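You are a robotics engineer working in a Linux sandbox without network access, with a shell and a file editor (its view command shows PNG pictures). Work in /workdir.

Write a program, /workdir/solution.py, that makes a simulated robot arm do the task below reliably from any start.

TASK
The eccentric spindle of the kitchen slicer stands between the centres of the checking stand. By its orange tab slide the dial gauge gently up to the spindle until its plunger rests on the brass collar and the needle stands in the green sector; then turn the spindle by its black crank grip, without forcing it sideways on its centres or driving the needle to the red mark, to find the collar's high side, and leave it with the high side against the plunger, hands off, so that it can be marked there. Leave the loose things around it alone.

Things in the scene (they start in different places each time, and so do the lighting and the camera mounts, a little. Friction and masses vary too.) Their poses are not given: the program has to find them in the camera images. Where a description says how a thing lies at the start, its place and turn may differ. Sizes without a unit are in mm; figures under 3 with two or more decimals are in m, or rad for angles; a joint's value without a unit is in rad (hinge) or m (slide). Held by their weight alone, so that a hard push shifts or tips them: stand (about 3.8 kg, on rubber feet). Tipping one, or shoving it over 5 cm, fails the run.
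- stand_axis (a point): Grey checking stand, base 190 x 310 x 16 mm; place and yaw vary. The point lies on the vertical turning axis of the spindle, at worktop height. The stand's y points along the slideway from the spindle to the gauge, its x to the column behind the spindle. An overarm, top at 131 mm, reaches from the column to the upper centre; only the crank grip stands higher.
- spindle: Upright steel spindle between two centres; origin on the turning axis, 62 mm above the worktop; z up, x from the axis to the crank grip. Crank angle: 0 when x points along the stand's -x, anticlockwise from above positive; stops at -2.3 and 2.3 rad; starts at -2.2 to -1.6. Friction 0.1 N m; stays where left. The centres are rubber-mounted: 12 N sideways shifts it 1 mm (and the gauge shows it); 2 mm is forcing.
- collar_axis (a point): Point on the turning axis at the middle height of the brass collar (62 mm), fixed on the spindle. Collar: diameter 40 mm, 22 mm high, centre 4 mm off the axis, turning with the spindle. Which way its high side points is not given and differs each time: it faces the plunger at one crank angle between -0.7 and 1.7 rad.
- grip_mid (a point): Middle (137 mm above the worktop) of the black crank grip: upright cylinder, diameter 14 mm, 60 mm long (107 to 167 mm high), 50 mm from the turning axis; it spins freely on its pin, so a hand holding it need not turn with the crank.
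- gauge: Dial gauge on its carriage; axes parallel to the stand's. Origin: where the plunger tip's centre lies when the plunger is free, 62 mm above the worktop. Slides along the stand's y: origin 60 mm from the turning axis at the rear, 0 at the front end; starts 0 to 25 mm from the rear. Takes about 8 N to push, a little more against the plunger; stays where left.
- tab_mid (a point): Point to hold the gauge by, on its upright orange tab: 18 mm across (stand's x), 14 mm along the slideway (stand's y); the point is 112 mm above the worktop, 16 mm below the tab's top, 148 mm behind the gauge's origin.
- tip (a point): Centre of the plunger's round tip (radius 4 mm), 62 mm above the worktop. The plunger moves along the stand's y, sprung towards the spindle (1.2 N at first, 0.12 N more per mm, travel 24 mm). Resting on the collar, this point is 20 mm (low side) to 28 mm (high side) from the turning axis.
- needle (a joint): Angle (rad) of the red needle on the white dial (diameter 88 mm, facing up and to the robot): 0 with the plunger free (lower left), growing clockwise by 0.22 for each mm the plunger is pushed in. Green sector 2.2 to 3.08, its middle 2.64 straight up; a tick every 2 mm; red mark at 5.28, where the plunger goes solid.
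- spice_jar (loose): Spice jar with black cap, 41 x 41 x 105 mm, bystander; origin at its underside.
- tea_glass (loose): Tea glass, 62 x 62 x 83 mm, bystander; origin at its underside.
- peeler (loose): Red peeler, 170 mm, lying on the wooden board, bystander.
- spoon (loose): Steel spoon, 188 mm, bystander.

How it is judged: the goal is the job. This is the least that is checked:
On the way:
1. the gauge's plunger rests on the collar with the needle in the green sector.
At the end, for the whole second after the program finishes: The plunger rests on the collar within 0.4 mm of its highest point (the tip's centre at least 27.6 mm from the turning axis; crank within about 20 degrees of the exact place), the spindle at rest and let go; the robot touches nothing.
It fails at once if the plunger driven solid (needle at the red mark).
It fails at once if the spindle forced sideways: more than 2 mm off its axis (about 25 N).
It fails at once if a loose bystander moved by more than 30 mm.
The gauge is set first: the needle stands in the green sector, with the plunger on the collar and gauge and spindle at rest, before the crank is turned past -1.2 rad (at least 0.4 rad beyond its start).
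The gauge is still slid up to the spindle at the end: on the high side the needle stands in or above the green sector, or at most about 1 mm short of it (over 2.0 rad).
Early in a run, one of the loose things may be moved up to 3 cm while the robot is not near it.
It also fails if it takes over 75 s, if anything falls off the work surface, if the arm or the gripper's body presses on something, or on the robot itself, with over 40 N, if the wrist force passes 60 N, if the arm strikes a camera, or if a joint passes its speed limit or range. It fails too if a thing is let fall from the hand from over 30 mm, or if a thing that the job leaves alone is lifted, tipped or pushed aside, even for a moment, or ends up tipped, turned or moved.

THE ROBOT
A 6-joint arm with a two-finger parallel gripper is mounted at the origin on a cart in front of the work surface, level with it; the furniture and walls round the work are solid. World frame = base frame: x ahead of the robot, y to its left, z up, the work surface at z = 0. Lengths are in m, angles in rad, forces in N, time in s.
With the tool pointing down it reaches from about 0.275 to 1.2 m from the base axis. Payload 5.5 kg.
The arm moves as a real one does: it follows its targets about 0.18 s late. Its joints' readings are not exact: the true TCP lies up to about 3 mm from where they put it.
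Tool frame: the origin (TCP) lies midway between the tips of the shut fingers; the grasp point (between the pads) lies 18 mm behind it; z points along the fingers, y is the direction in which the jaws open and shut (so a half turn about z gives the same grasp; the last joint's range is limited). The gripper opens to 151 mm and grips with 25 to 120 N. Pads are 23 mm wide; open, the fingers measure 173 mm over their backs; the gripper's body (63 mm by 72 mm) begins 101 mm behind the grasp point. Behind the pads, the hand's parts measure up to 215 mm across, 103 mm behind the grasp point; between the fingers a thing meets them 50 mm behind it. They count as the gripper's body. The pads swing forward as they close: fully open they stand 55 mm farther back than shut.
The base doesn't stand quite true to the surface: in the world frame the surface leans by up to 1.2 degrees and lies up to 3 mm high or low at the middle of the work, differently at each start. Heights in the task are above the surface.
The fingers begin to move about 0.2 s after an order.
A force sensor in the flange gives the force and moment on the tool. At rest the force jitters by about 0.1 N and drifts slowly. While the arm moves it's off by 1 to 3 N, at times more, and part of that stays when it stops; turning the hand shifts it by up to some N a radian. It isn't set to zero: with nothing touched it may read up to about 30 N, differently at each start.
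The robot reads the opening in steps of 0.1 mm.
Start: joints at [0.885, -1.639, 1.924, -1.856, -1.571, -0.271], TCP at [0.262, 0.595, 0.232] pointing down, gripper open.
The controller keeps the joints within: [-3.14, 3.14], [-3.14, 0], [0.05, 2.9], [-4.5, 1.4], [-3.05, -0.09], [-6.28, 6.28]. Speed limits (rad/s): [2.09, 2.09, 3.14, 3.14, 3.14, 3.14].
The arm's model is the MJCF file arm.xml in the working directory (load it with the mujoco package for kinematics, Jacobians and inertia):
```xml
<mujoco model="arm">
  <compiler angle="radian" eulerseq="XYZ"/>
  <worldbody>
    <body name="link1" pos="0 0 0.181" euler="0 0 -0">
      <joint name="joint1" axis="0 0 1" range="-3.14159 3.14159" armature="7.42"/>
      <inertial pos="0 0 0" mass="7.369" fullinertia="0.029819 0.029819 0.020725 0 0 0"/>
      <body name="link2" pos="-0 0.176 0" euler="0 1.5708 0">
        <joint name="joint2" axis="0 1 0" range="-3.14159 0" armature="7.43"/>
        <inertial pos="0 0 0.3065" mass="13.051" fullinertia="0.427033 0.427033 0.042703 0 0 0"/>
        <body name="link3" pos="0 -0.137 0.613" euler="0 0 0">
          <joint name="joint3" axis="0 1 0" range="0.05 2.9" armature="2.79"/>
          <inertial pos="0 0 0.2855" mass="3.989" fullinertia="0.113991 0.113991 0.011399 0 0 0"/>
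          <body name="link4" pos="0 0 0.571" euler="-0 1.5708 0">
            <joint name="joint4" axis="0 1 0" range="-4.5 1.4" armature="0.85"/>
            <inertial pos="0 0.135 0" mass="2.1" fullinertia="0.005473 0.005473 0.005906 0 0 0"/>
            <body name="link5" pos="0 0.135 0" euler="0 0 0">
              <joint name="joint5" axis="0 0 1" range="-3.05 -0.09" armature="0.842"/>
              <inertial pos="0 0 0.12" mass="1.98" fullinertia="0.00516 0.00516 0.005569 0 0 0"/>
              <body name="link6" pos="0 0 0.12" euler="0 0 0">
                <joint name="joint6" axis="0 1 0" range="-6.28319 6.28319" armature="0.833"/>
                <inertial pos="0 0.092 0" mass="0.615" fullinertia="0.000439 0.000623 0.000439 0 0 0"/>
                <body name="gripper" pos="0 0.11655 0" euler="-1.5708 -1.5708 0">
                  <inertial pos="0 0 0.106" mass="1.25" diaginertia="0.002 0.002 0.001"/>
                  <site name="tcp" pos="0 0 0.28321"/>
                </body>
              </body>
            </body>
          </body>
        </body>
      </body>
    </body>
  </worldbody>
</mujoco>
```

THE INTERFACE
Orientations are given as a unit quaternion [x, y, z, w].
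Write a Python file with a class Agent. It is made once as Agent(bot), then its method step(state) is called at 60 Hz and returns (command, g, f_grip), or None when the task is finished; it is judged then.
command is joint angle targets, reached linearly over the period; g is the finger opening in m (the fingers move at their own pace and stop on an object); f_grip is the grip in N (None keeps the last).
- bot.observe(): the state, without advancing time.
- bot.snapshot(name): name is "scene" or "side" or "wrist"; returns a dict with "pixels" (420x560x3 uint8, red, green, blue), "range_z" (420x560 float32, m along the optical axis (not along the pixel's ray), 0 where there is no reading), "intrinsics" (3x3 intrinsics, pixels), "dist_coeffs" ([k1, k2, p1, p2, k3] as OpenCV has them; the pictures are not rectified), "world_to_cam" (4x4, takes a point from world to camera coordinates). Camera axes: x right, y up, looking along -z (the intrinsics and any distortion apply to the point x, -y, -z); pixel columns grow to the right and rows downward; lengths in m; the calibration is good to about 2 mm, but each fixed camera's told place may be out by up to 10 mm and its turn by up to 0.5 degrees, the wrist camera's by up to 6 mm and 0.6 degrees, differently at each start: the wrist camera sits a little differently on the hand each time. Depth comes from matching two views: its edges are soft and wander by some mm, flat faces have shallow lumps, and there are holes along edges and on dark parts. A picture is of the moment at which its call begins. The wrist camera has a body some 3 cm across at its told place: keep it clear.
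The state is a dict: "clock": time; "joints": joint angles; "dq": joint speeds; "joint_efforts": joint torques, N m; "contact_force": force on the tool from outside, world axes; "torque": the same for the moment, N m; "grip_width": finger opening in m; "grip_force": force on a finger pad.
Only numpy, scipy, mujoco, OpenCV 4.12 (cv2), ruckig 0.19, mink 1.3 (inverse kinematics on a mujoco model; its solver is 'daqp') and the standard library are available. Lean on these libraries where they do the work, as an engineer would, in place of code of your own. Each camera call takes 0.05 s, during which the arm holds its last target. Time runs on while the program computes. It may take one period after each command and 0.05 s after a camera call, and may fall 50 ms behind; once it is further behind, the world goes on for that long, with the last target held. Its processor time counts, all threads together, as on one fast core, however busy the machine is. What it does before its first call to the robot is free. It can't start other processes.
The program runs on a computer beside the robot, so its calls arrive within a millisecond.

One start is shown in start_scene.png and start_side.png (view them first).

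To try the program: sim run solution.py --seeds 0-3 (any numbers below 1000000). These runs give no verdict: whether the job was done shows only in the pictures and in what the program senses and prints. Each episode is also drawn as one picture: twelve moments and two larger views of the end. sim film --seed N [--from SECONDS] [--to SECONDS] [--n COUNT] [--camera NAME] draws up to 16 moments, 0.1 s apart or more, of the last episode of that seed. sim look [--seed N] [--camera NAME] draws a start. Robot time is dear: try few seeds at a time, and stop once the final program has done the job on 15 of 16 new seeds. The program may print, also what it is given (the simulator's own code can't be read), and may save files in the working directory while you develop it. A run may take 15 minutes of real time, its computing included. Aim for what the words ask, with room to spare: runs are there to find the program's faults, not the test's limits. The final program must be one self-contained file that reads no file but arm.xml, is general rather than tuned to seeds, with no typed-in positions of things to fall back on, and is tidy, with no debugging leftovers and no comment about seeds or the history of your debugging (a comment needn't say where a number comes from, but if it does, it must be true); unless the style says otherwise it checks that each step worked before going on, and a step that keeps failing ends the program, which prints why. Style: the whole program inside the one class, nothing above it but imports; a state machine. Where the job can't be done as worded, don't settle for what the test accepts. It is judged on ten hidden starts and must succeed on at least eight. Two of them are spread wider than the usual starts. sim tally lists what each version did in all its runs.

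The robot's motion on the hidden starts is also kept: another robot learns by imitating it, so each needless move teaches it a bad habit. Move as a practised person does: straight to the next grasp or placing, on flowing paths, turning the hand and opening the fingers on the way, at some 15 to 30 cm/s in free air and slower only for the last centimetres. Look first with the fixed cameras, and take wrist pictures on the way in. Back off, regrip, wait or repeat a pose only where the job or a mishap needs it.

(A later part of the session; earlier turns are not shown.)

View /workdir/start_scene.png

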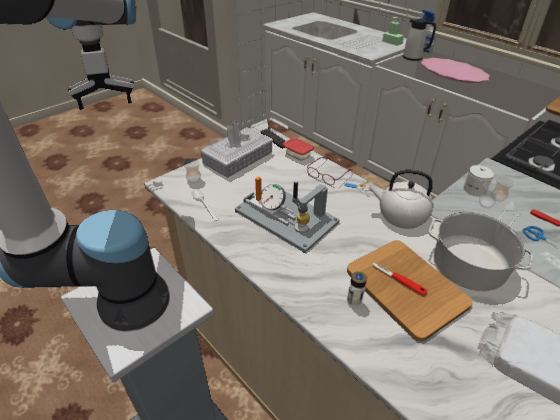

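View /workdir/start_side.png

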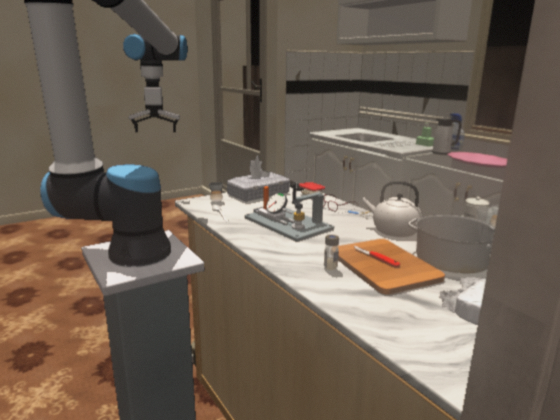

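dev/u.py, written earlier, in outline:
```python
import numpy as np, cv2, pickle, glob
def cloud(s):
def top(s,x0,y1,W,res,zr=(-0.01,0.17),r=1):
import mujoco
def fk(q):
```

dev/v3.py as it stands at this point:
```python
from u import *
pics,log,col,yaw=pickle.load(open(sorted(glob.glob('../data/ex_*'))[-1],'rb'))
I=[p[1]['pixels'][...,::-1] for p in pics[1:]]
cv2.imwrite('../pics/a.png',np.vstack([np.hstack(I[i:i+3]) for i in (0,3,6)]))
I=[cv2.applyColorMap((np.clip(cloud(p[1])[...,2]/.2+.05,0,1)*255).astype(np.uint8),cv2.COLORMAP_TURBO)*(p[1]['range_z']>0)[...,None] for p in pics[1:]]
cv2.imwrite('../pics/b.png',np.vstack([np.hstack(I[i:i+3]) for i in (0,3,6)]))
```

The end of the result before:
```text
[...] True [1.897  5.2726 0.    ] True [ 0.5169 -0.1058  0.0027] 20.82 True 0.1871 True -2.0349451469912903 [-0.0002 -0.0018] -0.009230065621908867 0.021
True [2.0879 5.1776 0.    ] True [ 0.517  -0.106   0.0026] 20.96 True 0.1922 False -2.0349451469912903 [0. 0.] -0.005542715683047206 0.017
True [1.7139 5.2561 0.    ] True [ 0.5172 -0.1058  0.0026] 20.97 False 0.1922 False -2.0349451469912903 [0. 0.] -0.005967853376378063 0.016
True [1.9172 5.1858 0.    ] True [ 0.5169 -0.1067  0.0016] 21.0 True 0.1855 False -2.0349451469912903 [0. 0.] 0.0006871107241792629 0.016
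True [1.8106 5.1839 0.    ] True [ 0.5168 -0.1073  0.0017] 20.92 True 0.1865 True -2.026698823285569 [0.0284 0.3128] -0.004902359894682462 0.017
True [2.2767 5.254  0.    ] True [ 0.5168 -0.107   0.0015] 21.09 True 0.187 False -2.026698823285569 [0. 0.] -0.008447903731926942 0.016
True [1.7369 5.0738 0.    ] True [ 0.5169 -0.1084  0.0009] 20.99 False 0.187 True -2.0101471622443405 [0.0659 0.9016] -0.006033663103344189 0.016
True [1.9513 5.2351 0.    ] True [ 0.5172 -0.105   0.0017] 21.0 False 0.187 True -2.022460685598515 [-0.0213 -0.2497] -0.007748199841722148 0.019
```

```bash
cd /workdir; sim run dev/rec.py --seeds 1-2
```

```text
seed 1: stopped at 3.63 s: the force at the wrist passed 60 N (3.63 s)
  peaks (forces smoothed over 0.04 s; joint_speed as a share of its limit): {'wrist_N': 65.11, 'joint_speed': 0.6}
  printed:
    trying again: the fingers met something above the tab
seed 2: ran (16.8 s)
  peaks (forces smoothed over 0.04 s; joint_speed as a share of its limit): {'wrist_N': 11.25, 'joint_speed': 0.55}
  printed:
    trying again: the wrist camera does not show the base and the tab
    gauge set: needle at 2.64 rad
    high side at crank angle -0.05 rad, crank left at -0.06 rad, needle at 3.76 rad
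    locate@0.00 approach_tab@0.00 back_off@2.23 approach_tab@2.38 lower_to_tab@2.75 grip_tab@4.13 slide@4.53 leave_tab@7.73 approach_crank@8.42 lower_to_crank@9.62 grip_crank@10.75 turn@11.15 leave_crank@14.37 withdraw@14.83 done@15.50
      grip_tab [1.5 5.2 5.7]  slide [ 4.7 11.1  9.1]  leave_tab [ 1.4 11.   3.7]  grip_crank [1.7 0.9 1.5]  turn [4.4 5.1 4. ]  leave_crank [1.7 3.2 1.9]
     shift [3.9 0.1 0. ] b [-0.2  1.   0. ] maxcpu 0.06 stand [ 0.584 -0.024 -0.001] 7.6
     th0 -1.86 misfit mm 0.056 peak 3.764
    /workdir/data/run_1799216352328623824.pkl
seed 1 drawn, picture: /workdir/pics/film_9_1.png
seed 2 drawn, picture: /workdir/pics/film_9_2.png
2 run
```

View /workdir/pics/film_9_1.png

```bash
cd /workdir; cat > dev/v7.py <<'E'
from u import *
import sys
f=sorted(glob.glob('../data/run_*'))[int(sys.argv[1])] if len(sys.argv[1])<5 else sys.argv[1]
d=pickle.load(open(f,'rb'))
I=[]
for p in d['pics']:
    im=p['shot']['pixels'][...,::-1].copy();cv2.putText(im,f"{p['state']} {p['st']['clock']:.2f} {p.get('needle') and round(p['needle'],2)}",(5,25),0,.8,(255,0,0),2);I.append(cv2.resize(im,None,fx=.7,fy=.7,interpolation=cv2.INTER_AREA))
while len(I)%5:I.append(I[0]*0)
cv2.imwrite('../pics/a.png',np.vstack([np.hstack(I[i:i+5]) for i in range(0,len(I),5)]))
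S=d['log'][-1]['stand']
if len(sys.argv)>2:
  for l in d['log'][::int(sys.argv[2])]:
    if l['st']['clock']>2: print(f"{l['st']['clock']:.2f} {l['state']:14s}",((l['pose'][:3]-S[:3,3])@S[:3,:3]*1e3).round(1),((l['tcp']-S[:3,3])@S[:3,:3]*1e3).round(1),(l['F']@S[:3,:3]).round(1),round(l['st']['grip_width']*1e3,1),round(l['st']['grip_force']),l['th'] and round(l['th'],2),l['hs'] and round(l['hs'],2))
E
cd dev; python v7.py -1 4
```

View /workdir/pics/a.png

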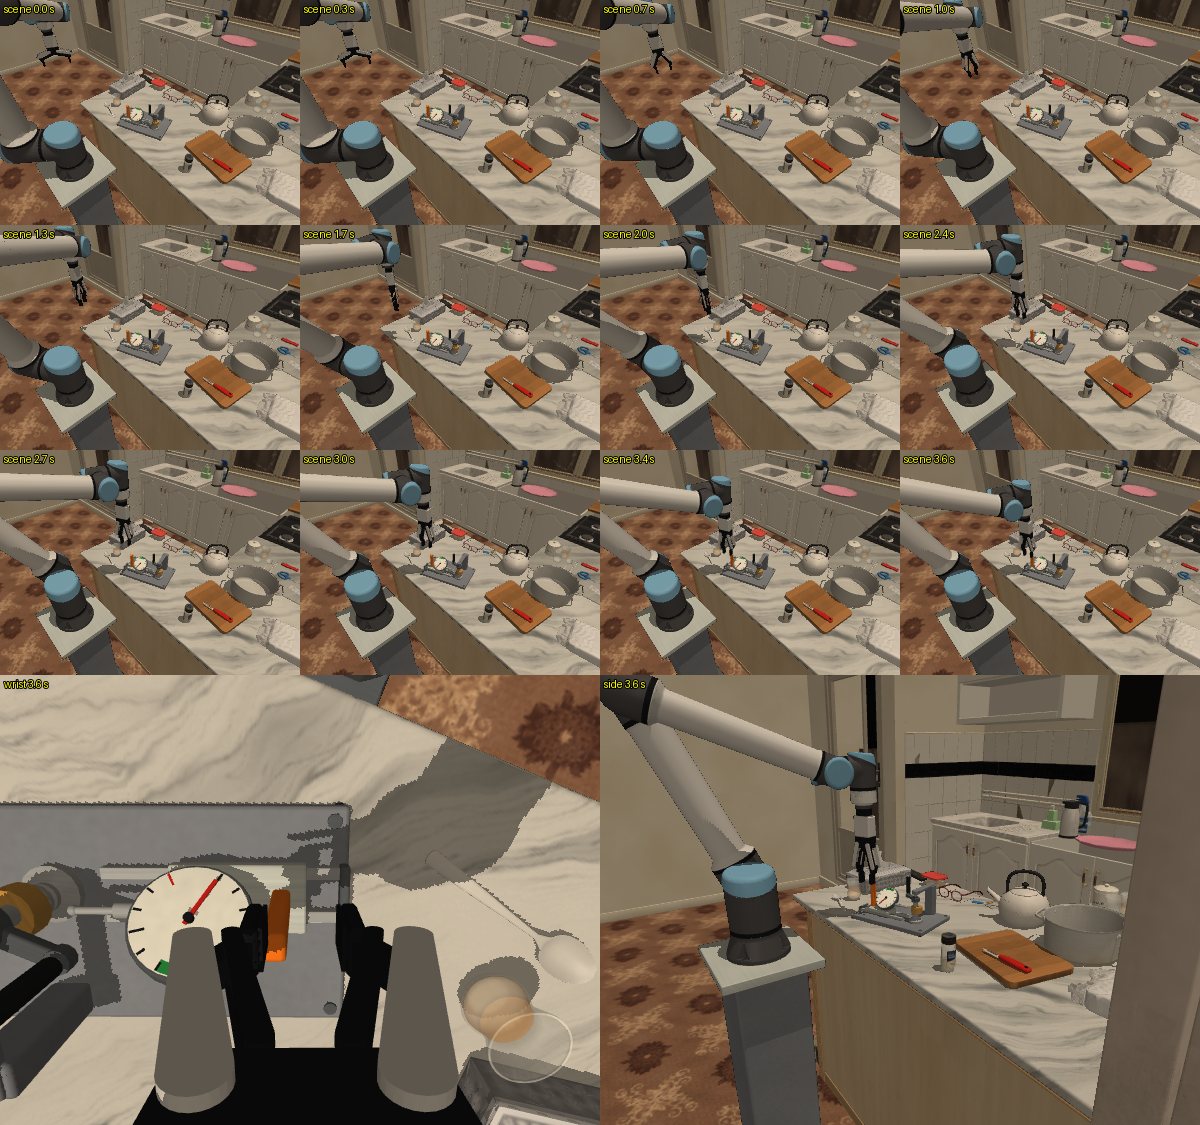

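```text
2.05 approach_tab   [-36.4 243.1 214.2] [-56.5 286.7 215.5] [ -1.4  -1.  -11.1] 38.0 0 None None
2.12 approach_tab   [-30.9 231.6 213.9] [-48.9 270.9 215. ] [ -1.   -1.1 -11.5] 38.0 0 None None
2.18 approach_tab   [-26.5 222.6 213.6] [-42.  256.3 214.6] [ -1.   -0.8 -11.1] 38.0 0 None None
2.30 back_off       [-24.  217.4 213.5] [-32.1 235.3 214. ] [ -1.   -1.4 -11.2] 38.0 0 None None
2.37 back_off       [-24.  217.4 213.5] [-28.6 227.5 213.8] [ -1.   -1.7 -11.1] 38.0 0 None None
2.43 approach_tab   [-24.  217.3 213.5] [-26.4 222.7 213.6] [ -1.6  -1.7 -11.1] 38.0 0 None None
2.50 approach_tab   [-23.3 217.  213.5] [-25.2 220.  213.5] [ -1.6  -1.4 -11.7] 38.0 0 None None
2.57 approach_tab   [-21.3 216.  213.7] [-24.5 218.6 213.5] [ -1.8  -1.  -11.5] 38.0 0 None None
2.63 approach_tab   [-17.6 214.3 214. ] [-23.6 217.7 213.5] [ -1.9  -0.9 -11.2] 38.0 0 None None
2.70 approach_tab   [-13.1 212.1 214.3] [-22.  216.6 213.7] [ -2.4  -0.8 -10.8] 38.0 0 None None
2.82 lower_to_tab   [ -5.5 208.4 214.9] [-16.8 214.  214.1] [0. 0. 0.] 38.0 0 None None
2.88 lower_to_tab   [ -2.4 206.9 215. ] [-13.6 212.4 214.3] [-0.7  0.5 -0.4] 38.0 0 None None
2.95 lower_to_tab   [ -0.2 205.7 214.3] [ -9.6 210.5 214.6] [-0.  -0.  -0.4] 38.0 0 None None
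3.02 lower_to_tab   [  1.2 204.9 212.3] [ -5.9 208.6 214.8] [ 0.4 -0.6  0.2] 38.0 0 None None
3.08 lower_to_tab   [  1.9 204.4 208.8] [ -3.  207.1 214.3] [ 0.5 -0.7  0.4] 38.0 0 None None
3.15 lower_to_tab   [  2.  204.3 203.8] [ -0.8 206.  212.9] [ 1.  -0.5  0.7] 38.0 0 None None
3.22 lower_to_tab   [  1.9 204.2 197.2] [  0.6 205.2 210.3] [ 0.6 -0.8  0.9] 38.0 0 None None
3.28 lower_to_tab   [  1.9 204.1 189. ] [  1.4 204.7 206.4] [ 0.6 -0.7  0.8] 38.0 0 None None
3.35 lower_to_tab   [  1.8 204.  179.5] [  1.8 204.5 200.9] [ 1.  -0.8  1.2] 38.0 0 None None
3.42 lower_to_tab   [  1.8 203.9 169.2] [  1.9 204.3 194. ] [ 0.7 -0.5  0.8] 38.0 0 None None
3.48 lower_to_tab   [  1.7 203.8 158.7] [  2.  204.1 185.7] [ 0.1 -0.2  0.9] 38.0 0 None None
3.55 lower_to_tab   [  1.6 203.7 148.3] [  2.1 204.  176.4] [ 0.9 -0.2  0.8] 38.0 0 None None
3.62 lower_to_tab   [  1.6 203.5 138.7] [  2.  203.8 166.6] [ 0.3 -0.6  0.8] 38.0 0 None None
3.68 lower_to_tab   [  1.5 203.4 130.4] [  1.9 203.7 156.6] [ 0.1 -1.1  0.5] 38.0 0 None None
3.75 lower_to_tab   [  1.5 203.4 123.6] [  1.8 203.6 146.9] [-0.1 -0.4  0.4] 38.0 0 None None
3.82 lower_to_tab   [  1.4 203.3 118.3] [  1.7 203.5 138.1] [0.1 0.2 0.4] 38.0 0 None None
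3.88 lower_to_tab   [  1.4 203.3 114.7] [  1.6 203.4 130.4] [ 0.3 -0.   0.3] 38.0 0 None None
3.95 lower_to_tab   [  1.4 203.2 112.5] [  1.5 203.4 124.2] [ 0.5 -0.1  0. ] 38.0 0 None None
4.02 lower_to_tab   [  1.4 203.2 111.6] [  1.3 203.3 119.2] [ 0.6 -0.2 -0.7] 38.0 0 None None
4.08 lower_to_tab   [  1.4 203.2 111.4] [  1.3 203.3 115.8] [ 1.  -0.8 -0.4] 38.0 0 None None
4.15 grip_tab       [  1.4 203.2 111.3] [  1.3 203.3 113.7] [0. 0. 0.] 38.0 0 None None
4.22 grip_tab       [  1.4 203.2 111.3] [  1.3 203.2 112.5] [0. 0. 0.] 38.0 0 None None
4.28 grip_tab       [  1.4 203.2 111.3] [  1.3 203.2 111.9] [0. 0. 0.] 38.0 0 None None
4.35 grip_tab       [  1.4 203.2 111.3] [  1.4 203.2 111.6] [0. 0. 0.] 38.0 0 None None
4.42 grip_tab       [  1.4 203.2 111.3] [  1.4 203.2 111.5] [ 0.2 -0.   0.1] 29.0 0 None None
4.48 grip_tab       [  1.4 203.2 111.3] [  1.4 203.2 111.4] [0.2 0.1 0.2] 18.4 0 None None
4.55 slide          [  1.4 203.3 111.4] [  1.5 203.5 111.7] [-4.5  3.8  9. ] 12.4 25 None None
4.62 slide          [  1.3 203.2 111.4] [  1.5 203.5 111.7] [-4.5  3.3  8.9] 12.4 25 None None
4.68 slide          [  1.2 202.7 111.5] [  1.5 203.5 111.7] [-3.9  3.2  8.1] 12.4 24 None None
4.75 slide          [  1.2 201.7 111.6] [  1.4 203.4 111.7] [-3.   4.2  7.2] 12.3 24 None None
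4.82 slide          [  1.1 200.2 111.6] [  1.4 203.3 111.7] [-1.8  7.1  6.1] 12.3 25 None None
4.88 slide          [  1.1 198.1 111.6] [  1.4 202.7 111.8] [-0.6  8.3  4.7] 12.3 25 None None
4.95 slide          [  1.1 195.5 111.6] [  1.4 201.6 111.8] [0.  8.6 3.1] 12.3 25 None None
5.02 slide          [  1.1 192.6 111.7] [  1.4 199.9 111.8] [0.6 9.2 1.5] 12.3 25 None None
5.08 slide          [  1.1 189.6 111.7] [  1.4 197.8 111.8] [0.9 9.1 0.8] 12.3 25 None None
5.15 slide          [  1.2 186.6 111.7] [  1.4 195.3 111.8] [0.9 8.8 0.7] 12.3 25 None None
5.22 slide          [  1.2 183.6 111.7] [  1.4 192.6 111.8] [0.8 9.  0.5] 12.3 25 None None
5.28 slide          [  1.2 180.9 111.7] [  1.4 189.7 111.8] [0.8 9.1 1. ] 12.3 25 None None
5.35 slide          [  1.2 178.6 111.7] [  1.4 186.8 111.8] [0.6 9.3 1. ] 12.3 25 None None
5.42 slide          [  1.2 176.8 111.7] [  1.4 184.  111.8] [0.2 9.5 1.3] 12.3 25 None None
5.48 slide          [  1.2 175.6 111.7] [  1.4 181.6 111.8] [0.3 9.1 1.2] 12.3 25 None None
5.55 slide          [  1.2 174.9 111.7] [  1.4 179.5 111.8] [0.  8.7 1.3] 12.3 25 None None
5.67 slide          [  1.2 174.2 111.7] [  1.4 177.  111.8] [0.5 8.4 1. ] 12.3 25 None None
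5.73 slide          [  1.2 173.5 111.7] [  1.4 176.2 111.8] [0.8 8.1 1.2] 12.3 25 None None
5.80 slide          [  1.3 172.7 111.7] [  1.4 175.5 111.8] [0.7 8.2 1.3] 12.3 25 None None
5.92 slide          [  1.3 171.2 111.7] [  1.4 174.2 111.8] [0.5 8.3 1.2] 12.3 25 None None
5.98 slide          [  1.3 170.3 111.7] [  1.4 173.5 111.8] [0.4 8.7 1. ] 12.3 25 None None
6.05 slide          [  1.3 169.4 111.7] [  1.4 172.7 111.8] [0.3 8.9 1. ] 12.3 25 None None
6.12 slide          [  1.3 168.6 111.7] [  1.4 171.8 111.8] [0.5 8.9 0.7] 12.3 25 None None
6.23 slide          [  1.3 167.  111.7] [  1.4 170.4 111.8] [0.8 9.5 0.9] 12.3 25 None None
6.30 slide          [  1.3 166.2 111.7] [  1.4 169.6 111.8] [1.  9.5 0.7] 12.3 25 None None
6.37 slide          [  1.4 165.3 111.7] [  1.4 168.7 111.8] [0.8 9.7 0.8] 12.3 25 None None
6.48 slide          [  1.4 163.8 111.8] [  1.4 167.1 111.8] [0.3 9.9 0.9] 12.3 25 None None
6.55 slide          [  1.4 162.9 111.8] [  1.4 166.4 111.8] [ 0.  10.   0.9] 12.3 25 None None
6.62 slide          [  1.4 162.1 111.8] [  1.4 165.5 111.8] [-0.4 10.1  0.9] 12.3 25 None None
6.68 slide          [  1.4 161.2 111.8] [  1.4 164.6 111.8] [-0.3 10.4  0.8] 12.3 25 None None
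6.80 slide          [  1.4 159.7 111.8] [  1.4 163.1 111.8] [ 0.6 10.3  0.6] 12.3 25 None None
6.87 slide          [  1.4 159.1 111.8] [  1.4 162.3 111.8] [ 0.7 10.7  1.2] 12.3 25 None None
6.93 slide          [  1.4 159.  111.8] [  1.4 161.5 111.8] [ 0.5 10.8  1.2] 12.3 25 None None
7.05 slide          [  1.4 159.  111.8] [  1.4 160.5 111.8] [ 0.2 10.7  1.1] 12.3 25 None None
7.12 slide          [  1.4 159.  111.8] [  1.4 160.2 111.8] [-0.  10.7  1.1] 12.3 25 None None
7.18 slide          [  1.4 159.  111.8] [  1.4 160.  111.8] [-0.1 10.8  1.1] 12.3 25 None None
7.30 slide          [  1.4 158.9 111.8] [  1.4 159.9 111.8] [-0.1 10.8  0.9] 12.3 25 None None
7.37 slide          [  1.4 158.5 111.8] [  1.4 159.9 111.8] [-0.1 11.   0.7] 12.3 25 None None
7.43 slide          [  1.4 158.2 111.8] [  1.4 159.8 111.8] [ 0.1 11.   0.6] 12.3 25 None None
7.50 slide          [  1.4 158.1 111.8] [  1.4 159.6 111.8] [ 0.1 11.1  0.4] 12.3 25 None None
7.62 slide          [  1.4 158.1 111.8] [  1.4 159.3 111.8] [ 0.1 11.   0.4] 12.3 25 None None
7.68 slide          [  1.4 158.1 111.8] [  1.4 159.1 111.8] [ 0.1 10.8  0.2] 12.3 25 None None
7.80 leave_tab      [  1.4 158.1 111.8] [  1.4 159.1 111.8] [ 0.2 10.9  0. ] 12.3 25 None None
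7.87 leave_tab      [  1.4 158.1 111.8] [  1.4 159.  111.8] [ 0.2 11.   0. ] 12.3 25 None None
7.93 leave_tab      [  1.4 158.1 112. ] [  1.4 159.  111.8] [ 0.  10.8  0. ] 12.3 25 None None
8.00 leave_tab      [  1.4 158.1 113. ] [  1.4 159.  111.8] [ 0.5 10.8 -0.4] 12.3 25 None None
8.07 leave_tab      [  1.4 158.1 115.8] [  1.2 158.4 111.9] [-0.3  2.6 -1.2] 21.3 0 None None
8.13 leave_tab      [  1.4 158.1 121.2] [  1.3 158.1 112.9] [-0.6  0.8 -0.5] 31.9 0 None None
8.20 leave_tab      [  1.5 158.  129.1] [  1.2 158.1 115. ] [-0.4  0.1 -1.1] 37.8 0 None None
8.27 leave_tab      [  1.5 158.  138.9] [  1.2 158.1 118.9] [-0.9  0.2 -1.6] 38.0 0 None None
8.33 leave_tab      [  1.5 158.  149.7] [  1.3 158.1 125. ] [-0.4  0.1 -1.7] 38.0 0 None None
8.40 leave_tab      [  1.6 158.  160.6] [  1.4 158.1 132.9] [-0.2  0.1 -1.3] 38.0 0 None None
8.52 approach_crank [  1.6 157.9 177.3] [  1.8 158.  148.8] [-0.1 -0.5 -0.2] 38.0 0 -1.86 None
8.58 approach_crank [  1.7 157.5 183.9] [  1.6 158.  157.7] [-0.4 -0.2 -2.1] 38.0 0 -1.86 None
8.65 approach_crank [  1.9 156.3 188. ] [  1.9 157.9 167.6] [-0.2 -0.5 -0.6] 38.0 0 -1.86 None
8.72 approach_crank [  2.1 153.7 189.8] [  2.1 157.5 176. ] [-0.2  0.  -0.4] 38.0 0 -1.86 None
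8.78 approach_crank [  2.6 149.7 190.4] [  2.2 156.5 182.1] [-0.2  0.  -0.5] 38.0 0 -1.86 None
8.85 approach_crank [  3.2 144.2 190.4] [  2.4 154.6 186. ] [-0.5  0.3  0.4] 38.0 0 -1.86 None
8.92 approach_crank [  4.  137.3 190.5] [  2.6 151.5 188.2] [-0.3  0.6 -0.4] 38.0 0 -1.86 None
8.98 approach_crank [  4.9 128.9 190.6] [  3.  147.1 189.3] [-0.6  0.7 -0.4] 38.0 0 -1.86 None
9.05 approach_crank [  5.9 119.5 190.7] [  3.7 141.3 190. ] [-0.8  0.6 -0.4] 38.0 0 -1.86 None
9.12 approach_crank [  7.  109.4 190.8] [  4.5 134.1 190.3] [-0.3  0.5 -0.3] 38.0 0 -1.86 None
9.18 approach_crank [  8.2  99.2 190.9] [  5.4 125.8 190.5] [-0.   0.  -1.2] 38.0 0 -1.86 None
9.25 approach_crank [  9.3  89.1 191.1] [  6.4 116.7 190.7] [ 0.4  0.8 -1.3] 38.0 0 -1.86 None
9.32 approach_crank [ 10.4  79.6 191.2] [  7.5 107.  190.8] [-0.2  0.  -0.7] 38.0 0 -1.86 None
9.38 approach_crank [ 11.3  71.1 191.3] [  8.6  97.2 191. ] [-0.4  0.2 -0.3] 38.0 0 -1.86 None
9.45 approach_crank [ 12.1  64.  191.3] [  9.7  87.7 191.1] [ 0.2  0.2 -0.1] 38.0 0 -1.86 None
9.52 approach_crank [ 12.7  58.4 191.4] [ 10.6  78.9 191.2] [-0.3 -0.7 -1. ] 38.0 0 -1.86 None
9.58 approach_crank [ 13.2  54.3 191.4] [ 11.5  71.1 191.3] [ 0.5 -0.6 -1. ] 38.0 0 -1.86 None
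9.65 lower_to_crank [ 13.4  51.6 191.5] [ 12.2  64.5 191.3] [ 0.3 -0.3  0.4] 38.0 0 -1.86 None
9.72 lower_to_crank [ 13.6  50.2 191.3] [ 12.7  59.3 191.4] [ 0.6 -0.2  0.7] 38.0 0 -1.86 None
9.78 lower_to_crank [ 13.6  49.8 190.5] [ 13.1  55.4 191.4] [-0.2 -0.   0.4] 38.0 0 -1.86 None
9.85 lower_to_crank [ 13.6  49.7 188.9] [ 13.4  52.9 191.2] [-0.1  0.2  0.2] 38.0 0 -1.86 None
9.97 lower_to_crank [ 13.7  49.3 183.3] [ 13.6  50.7 190.1] [-0.3  0.2  0.3] 38.0 0 -1.85 None
10.03 lower_to_crank [ 13.8  48.8 178.6] [ 13.8  50.1 188.5] [-0.3  0.8  1.4] 38.0 0 -1.85 None
10.10 lower_to_crank [ 13.8  48.5 173.2] [ 13.8  49.6 185.5] [0.1 0.5 0.8] 38.0 0 -1.85 None
10.17 lower_to_crank [ 13.8  48.4 167.4] [ 13.9  49.2 181.5] [-0.   0.3  0.7] 38.0 0 -1.85 None
10.23 lower_to_crank [ 13.8  48.3 161.6] [ 13.9  48.8 176.8] [-0.4  0.1  1. ] 38.0 0 -1.85 None
10.30 lower_to_crank [ 13.7  48.3 156.1] [ 13.9  48.6 171.6] [0.1 0.2 0.5] 38.0 0 -1.85 None
10.37 lower_to_crank [ 13.7  48.2 151.4] [ 13.9  48.4 166.1] [-0.2  0.3  0.5] 38.0 0 -1.85 None
10.43 lower_to_crank [ 13.7  48.2 147.8] [ 13.8  48.3 160.7] [-0.3  0.4  0.7] 38.0 0 -1.85 None
10.50 lower_to_crank [ 13.7  48.1 145.2] [ 13.7  48.3 155.8] [-0.5  0.6  0.1] 38.0 0 -1.85 None
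10.57 lower_to_crank [ 13.7  48.1 143.7] [ 13.7  48.2 151.6] [-0.2  0.6  0.1] 38.0 0 -1.85 None
10.63 lower_to_crank [ 13.7  48.1 143.1] [ 13.6  48.2 148.3] [ 0.   0.5 -0.2] 38.0 0 -1.85 None
10.70 lower_to_crank [ 13.7  48.1 143. ] [ 13.6  48.2 146. ] [0.6 1.1 0.1] 38.0 0 -1.85 None
10.77 grip_crank     [ 13.7  48.1 143. ] [ 13.6  48.2 144.6] [0. 0. 0.] 38.0 0 -1.85 None
10.83 grip_crank     [ 13.7  48.1 143. ] [ 13.6  48.1 143.8] [0. 0. 0.] 38.0 0 -1.85 None
10.90 grip_crank     [ 13.7  48.1 143. ] [ 13.6  48.1 143.4] [0. 0. 0.] 38.0 0 -1.85 None
10.97 grip_crank     [ 13.7  48.1 143. ] [ 13.6  48.1 143.2] [0. 0. 0.] 38.0 0 -1.85 None
11.03 grip_crank     [ 13.7  48.1 143. ] [ 13.6  48.1 143.1] [ 0.1 -0.2 -0.1] 29.0 0 -1.85 None
11.10 grip_crank     [ 13.7  48.1 143. ] [ 13.7  48.1 143. ] [ 0.1 -0.1 -0. ] 18.4 0 -1.85 None
11.17 turn           [ 13.7  48.1 143. ] [ 13.8  48.  143.2] [-1.2 -0.4  4. ] 12.0 25 -1.85 1.9
11.28 turn           [ 13.4  48.1 143. ] [ 13.8  48.  143.2] [-0.9 -0.1  3.6] 12.0 25 -1.85 1.9
11.35 turn           [ 12.9  48.3 143.1] [ 13.8  48.  143.2] [-0.7 -0.1  3.4] 12.0 25 -1.85 1.9
11.42 turn           [ 11.9  48.5 143.1] [ 13.6  48.  143.3] [ 0.2 -0.4  2.8] 12.0 25 -1.85 1.9
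11.53 turn           [  9.1  49.1 143.1] [ 13.   48.2 143.3] [ 2.1 -1.1  0.6] 12.0 25 -1.83 1.9
11.60 turn           [  6.9  49.5 143.1] [ 12.2  48.3 143.4] [ 3.2 -1.1 -0.4] 12.0 25 -1.82 1.9
11.67 turn           [  4.3  49.7 143.1] [ 10.7  48.7 143.4] [ 3.5 -0.9 -0.4] 12.0 25 -1.79 1.9
11.73 turn           [  1.4  49.9 143.1] [  8.7  49.  143.4] [ 3.8 -0.5 -0.1] 12.0 25 -1.75 0.46
11.85 turn           [ -3.8  49.8 143.1] [  5.   49.5 143.4] [ 4.1 -0.3  0.4] 12.0 25 -1.67 0.46
11.92 turn           [ -6.8  49.4 143.1] [  2.3  49.6 143.4] [4.  0.2 0.5] 12.0 25 -1.62 0.46
11.98 turn           [ -9.8  48.9 143.1] [ -0.8  49.6 143.4] [3.9 1.  0.8] 12.0 25 -1.56 0.46
12.10 turn           [-14.9  47.6 143.1] [ -5.9  49.3 143.4] [3.6 1.2 0.2] 12.0 25 -1.45 0.25
12.17 turn           [-17.7  46.7 143.1] [ -8.5  48.9 143.4] [ 4.2  1.9 -0.2] 12.0 25 -1.4 0.25
12.23 turn           [-20.5  45.5 143.1] [-11.6  48.2 143.4] [4.4 1.5 0.8] 12.0 25 -1.34 0.25
12.30 turn           [-23.2  44.2 143.1] [-14.7  47.3 143.4] [3.9 1.8 1.1] 12.0 25 -1.27 0.22
12.42 turn           [-27.7  41.5 143.1] [-19.3  45.7 143.4] [3.5 2.4 1.4] 12.0 25 -1.17 0.22
12.48 turn           [-30.2  39.8 143.1] [-22.   44.4 143.4] [3.4 2.2 1.2] 12.0 25 -1.11 0.22
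12.55 turn           [-32.5  37.9 143.2] [-24.8  42.9 143.4] [3.2 2.3 1.3] 12.0 25 -1.05 0.22
12.67 turn           [-36.3  34.3 143.2] [-29.2  40.  143.5] [2.5 2.6 2.1] 12.0 25 -0.94 0.26
12.73 turn           [-38.3  32.  143.2] [-31.3  38.4 143.5] [3.1 3.1 2.3] 12.0 25 -0.89 0.26
12.80 turn           [-40.2  29.7 143.2] [-33.7  36.3 143.5] [2.7 4.1 2.3] 12.0 25 -0.82 0.26
12.87 turn           [-41.9  27.2 143.2] [-35.9  34.  143.5] [1.9 4.4 3.2] 12.0 25 -0.76 0.28
12.98 turn           [-44.5  22.7 143.3] [-39.2  30.3 143.5] [2.1 3.8 2.8] 12.0 25 -0.66 0.28
13.05 turn           [-45.8  20.  143.3] [-40.9  27.9 143.5] [2.1 4.4 2.5] 12.0 25 -0.6 0.28
13.12 turn           [-46.9  17.2 143.3] [-42.6  25.2 143.5] [1.6 4.2 3. ] 12.0 25 -0.54 0.28
13.23 turn           [-48.5  12.2 143.3] [-45.1  20.5 143.5] [0.8 4.1 3. ] 12.0 25 -0.43 -0.06
13.30 turn           [-49.1   9.6 143.3] [-46.2  18.1 143.5] [0.9 5.1 3.2] 12.0 25 -0.38 -0.06
13.37 turn           [-49.5   7.3 143.4] [-47.2  15.2 143.5] [0.5 4.4 2.9] 12.0 25 -0.31 -0.06
13.43 turn           [-49.7   5.4 143.4] [-48.1  12.3 143.5] [-0.2  3.9  3.1] 12.0 25 -0.25 -0.07
13.55 turn           [-49.9   3.2 143.4] [-49.    8.4 143.5] [-0.2  4.3  2.8] 12.0 25 -0.17 -0.07
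13.62 turn           [-50.    2.5 143.4] [-49.3   6.5 143.5] [0.2 4.  2.5] 12.0 25 -0.13 -0.07
13.68 turn           [-50.    2.3 143.5] [-49.6   5.  143.5] [1.  4.  2.2] 12.0 25 -0.1 -0.07
13.80 turn           [-50.    2.6 143.5] [-49.8   3.4 143.5] [1.  3.6 1.5] 12.0 25 -0.07 -0.06
13.87 turn           [-49.9   2.9 143.5] [-49.8   3.  143.5] [1.2 3.4 1.3] 12.0 25 -0.06 -0.06
13.93 turn           [-49.9   3.1 143.5] [-49.8   3.  143.5] [1.4 3.5 1. ] 12.0 25 -0.06 -0.06
14.00 turn           [-49.9   3.1 143.5] [-49.8   3.1 143.5] [1.3 3.2 0.8] 12.0 25 -0.06 -0.05
14.12 turn           [-49.8   2.9 143.5] [-49.8   3.2 143.5] [1.3 2.8 0.5] 12.0 25 -0.07 -0.05
14.18 turn           [-49.8   2.9 143.5] [-49.8   3.1 143.5] [1.2 2.8 0.4] 12.0 25 -0.07 -0.05
14.25 turn           [-49.8   2.9 143.5] [-49.8   3.1 143.5] [1.2 2.9 0.6] 12.0 25 -0.06 -0.05
14.37 leave_crank    [-49.8   2.9 143.5] [-49.8   3.1 143.5] [0.9 3.1 0.7] 12.0 25 -0.06 -0.05
14.48 leave_crank    [-49.8   2.9 143.5] [-49.7   3.1 143.5] [0.7 3.2 0.8] 12.0 25 -0.06 -0.05
14.55 leave_crank    [-49.8   2.9 143.6] [-49.7   3.1 143.5] [0.7 3.1 0.7] 12.0 25 -0.06 -0.05
14.62 leave_crank    [-49.8   2.9 144.3] [-49.7   3.1 143.6] [0.8 3.1 0.7] 12.0 25 -0.06 -0.05
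14.68 leave_crank    [-49.8   2.9 146.6] [-49.9   3.  143.6] [ 1.   1.5 -1.1] 18.4 0 -0.06 -0.05
14.75 leave_crank    [-49.8   2.9 151.3] [-49.9   2.9 144.2] [ 0.6  0.6 -0.8] 29.0 0 -0.06 -0.05
14.82 leave_crank    [-49.8   2.9 158.4] [-49.9   2.9 146. ] [-0.2  0.6 -1.1] 37.6 0 -0.06 -0.05
14.93 withdraw       [-49.8   2.9 174.6] [-49.8   2.9 152.5] [-0.2  0.6 -0.6] 38.0 0 -0.06 -0.05
15.00 withdraw       [-49.8   2.9 184.5] [-50.    3.  158.3] [-0.8  0.8 -1.4] 38.0 0 -0.06 -0.05
15.07 withdraw       [-49.8   2.9 193.6] [-49.9   2.9 167.1] [-0.5  0.8 -0.4] 38.0 0 -0.06 -0.05
15.13 withdraw       [-49.8   2.9 201.1] [-49.7   2.8 176.5] [-0.7  0.8  0.2] 38.0 0 -0.06 -0.05
15.20 withdraw       [-49.8   2.9 206.3] [-49.6   2.8 185.6] [-0.2  1.1  0.1] 38.0 0 -0.06 -0.05
15.27 withdraw       [-49.8   2.9 208.9] [-49.5   2.7 193.7] [-0.3  0.6  0.1] 38.0 0 -0.06 -0.05
15.33 withdraw       [-49.8   2.9 209.9] [-49.5   2.7 200.1] [-0.4  1.1  1. ] 38.0 0 -0.06 -0.05
15.40 withdraw       [-49.8   2.9 210. ] [-49.5   2.7 204.5] [0.1 0.7 1.2] 38.0 0 -0.06 -0.05
15.47 withdraw       [-49.8   2.9 210. ] [-49.6   2.8 207.2] [-0.1  0.5  1.2] 38.0 0 -0.06 -0.05
```

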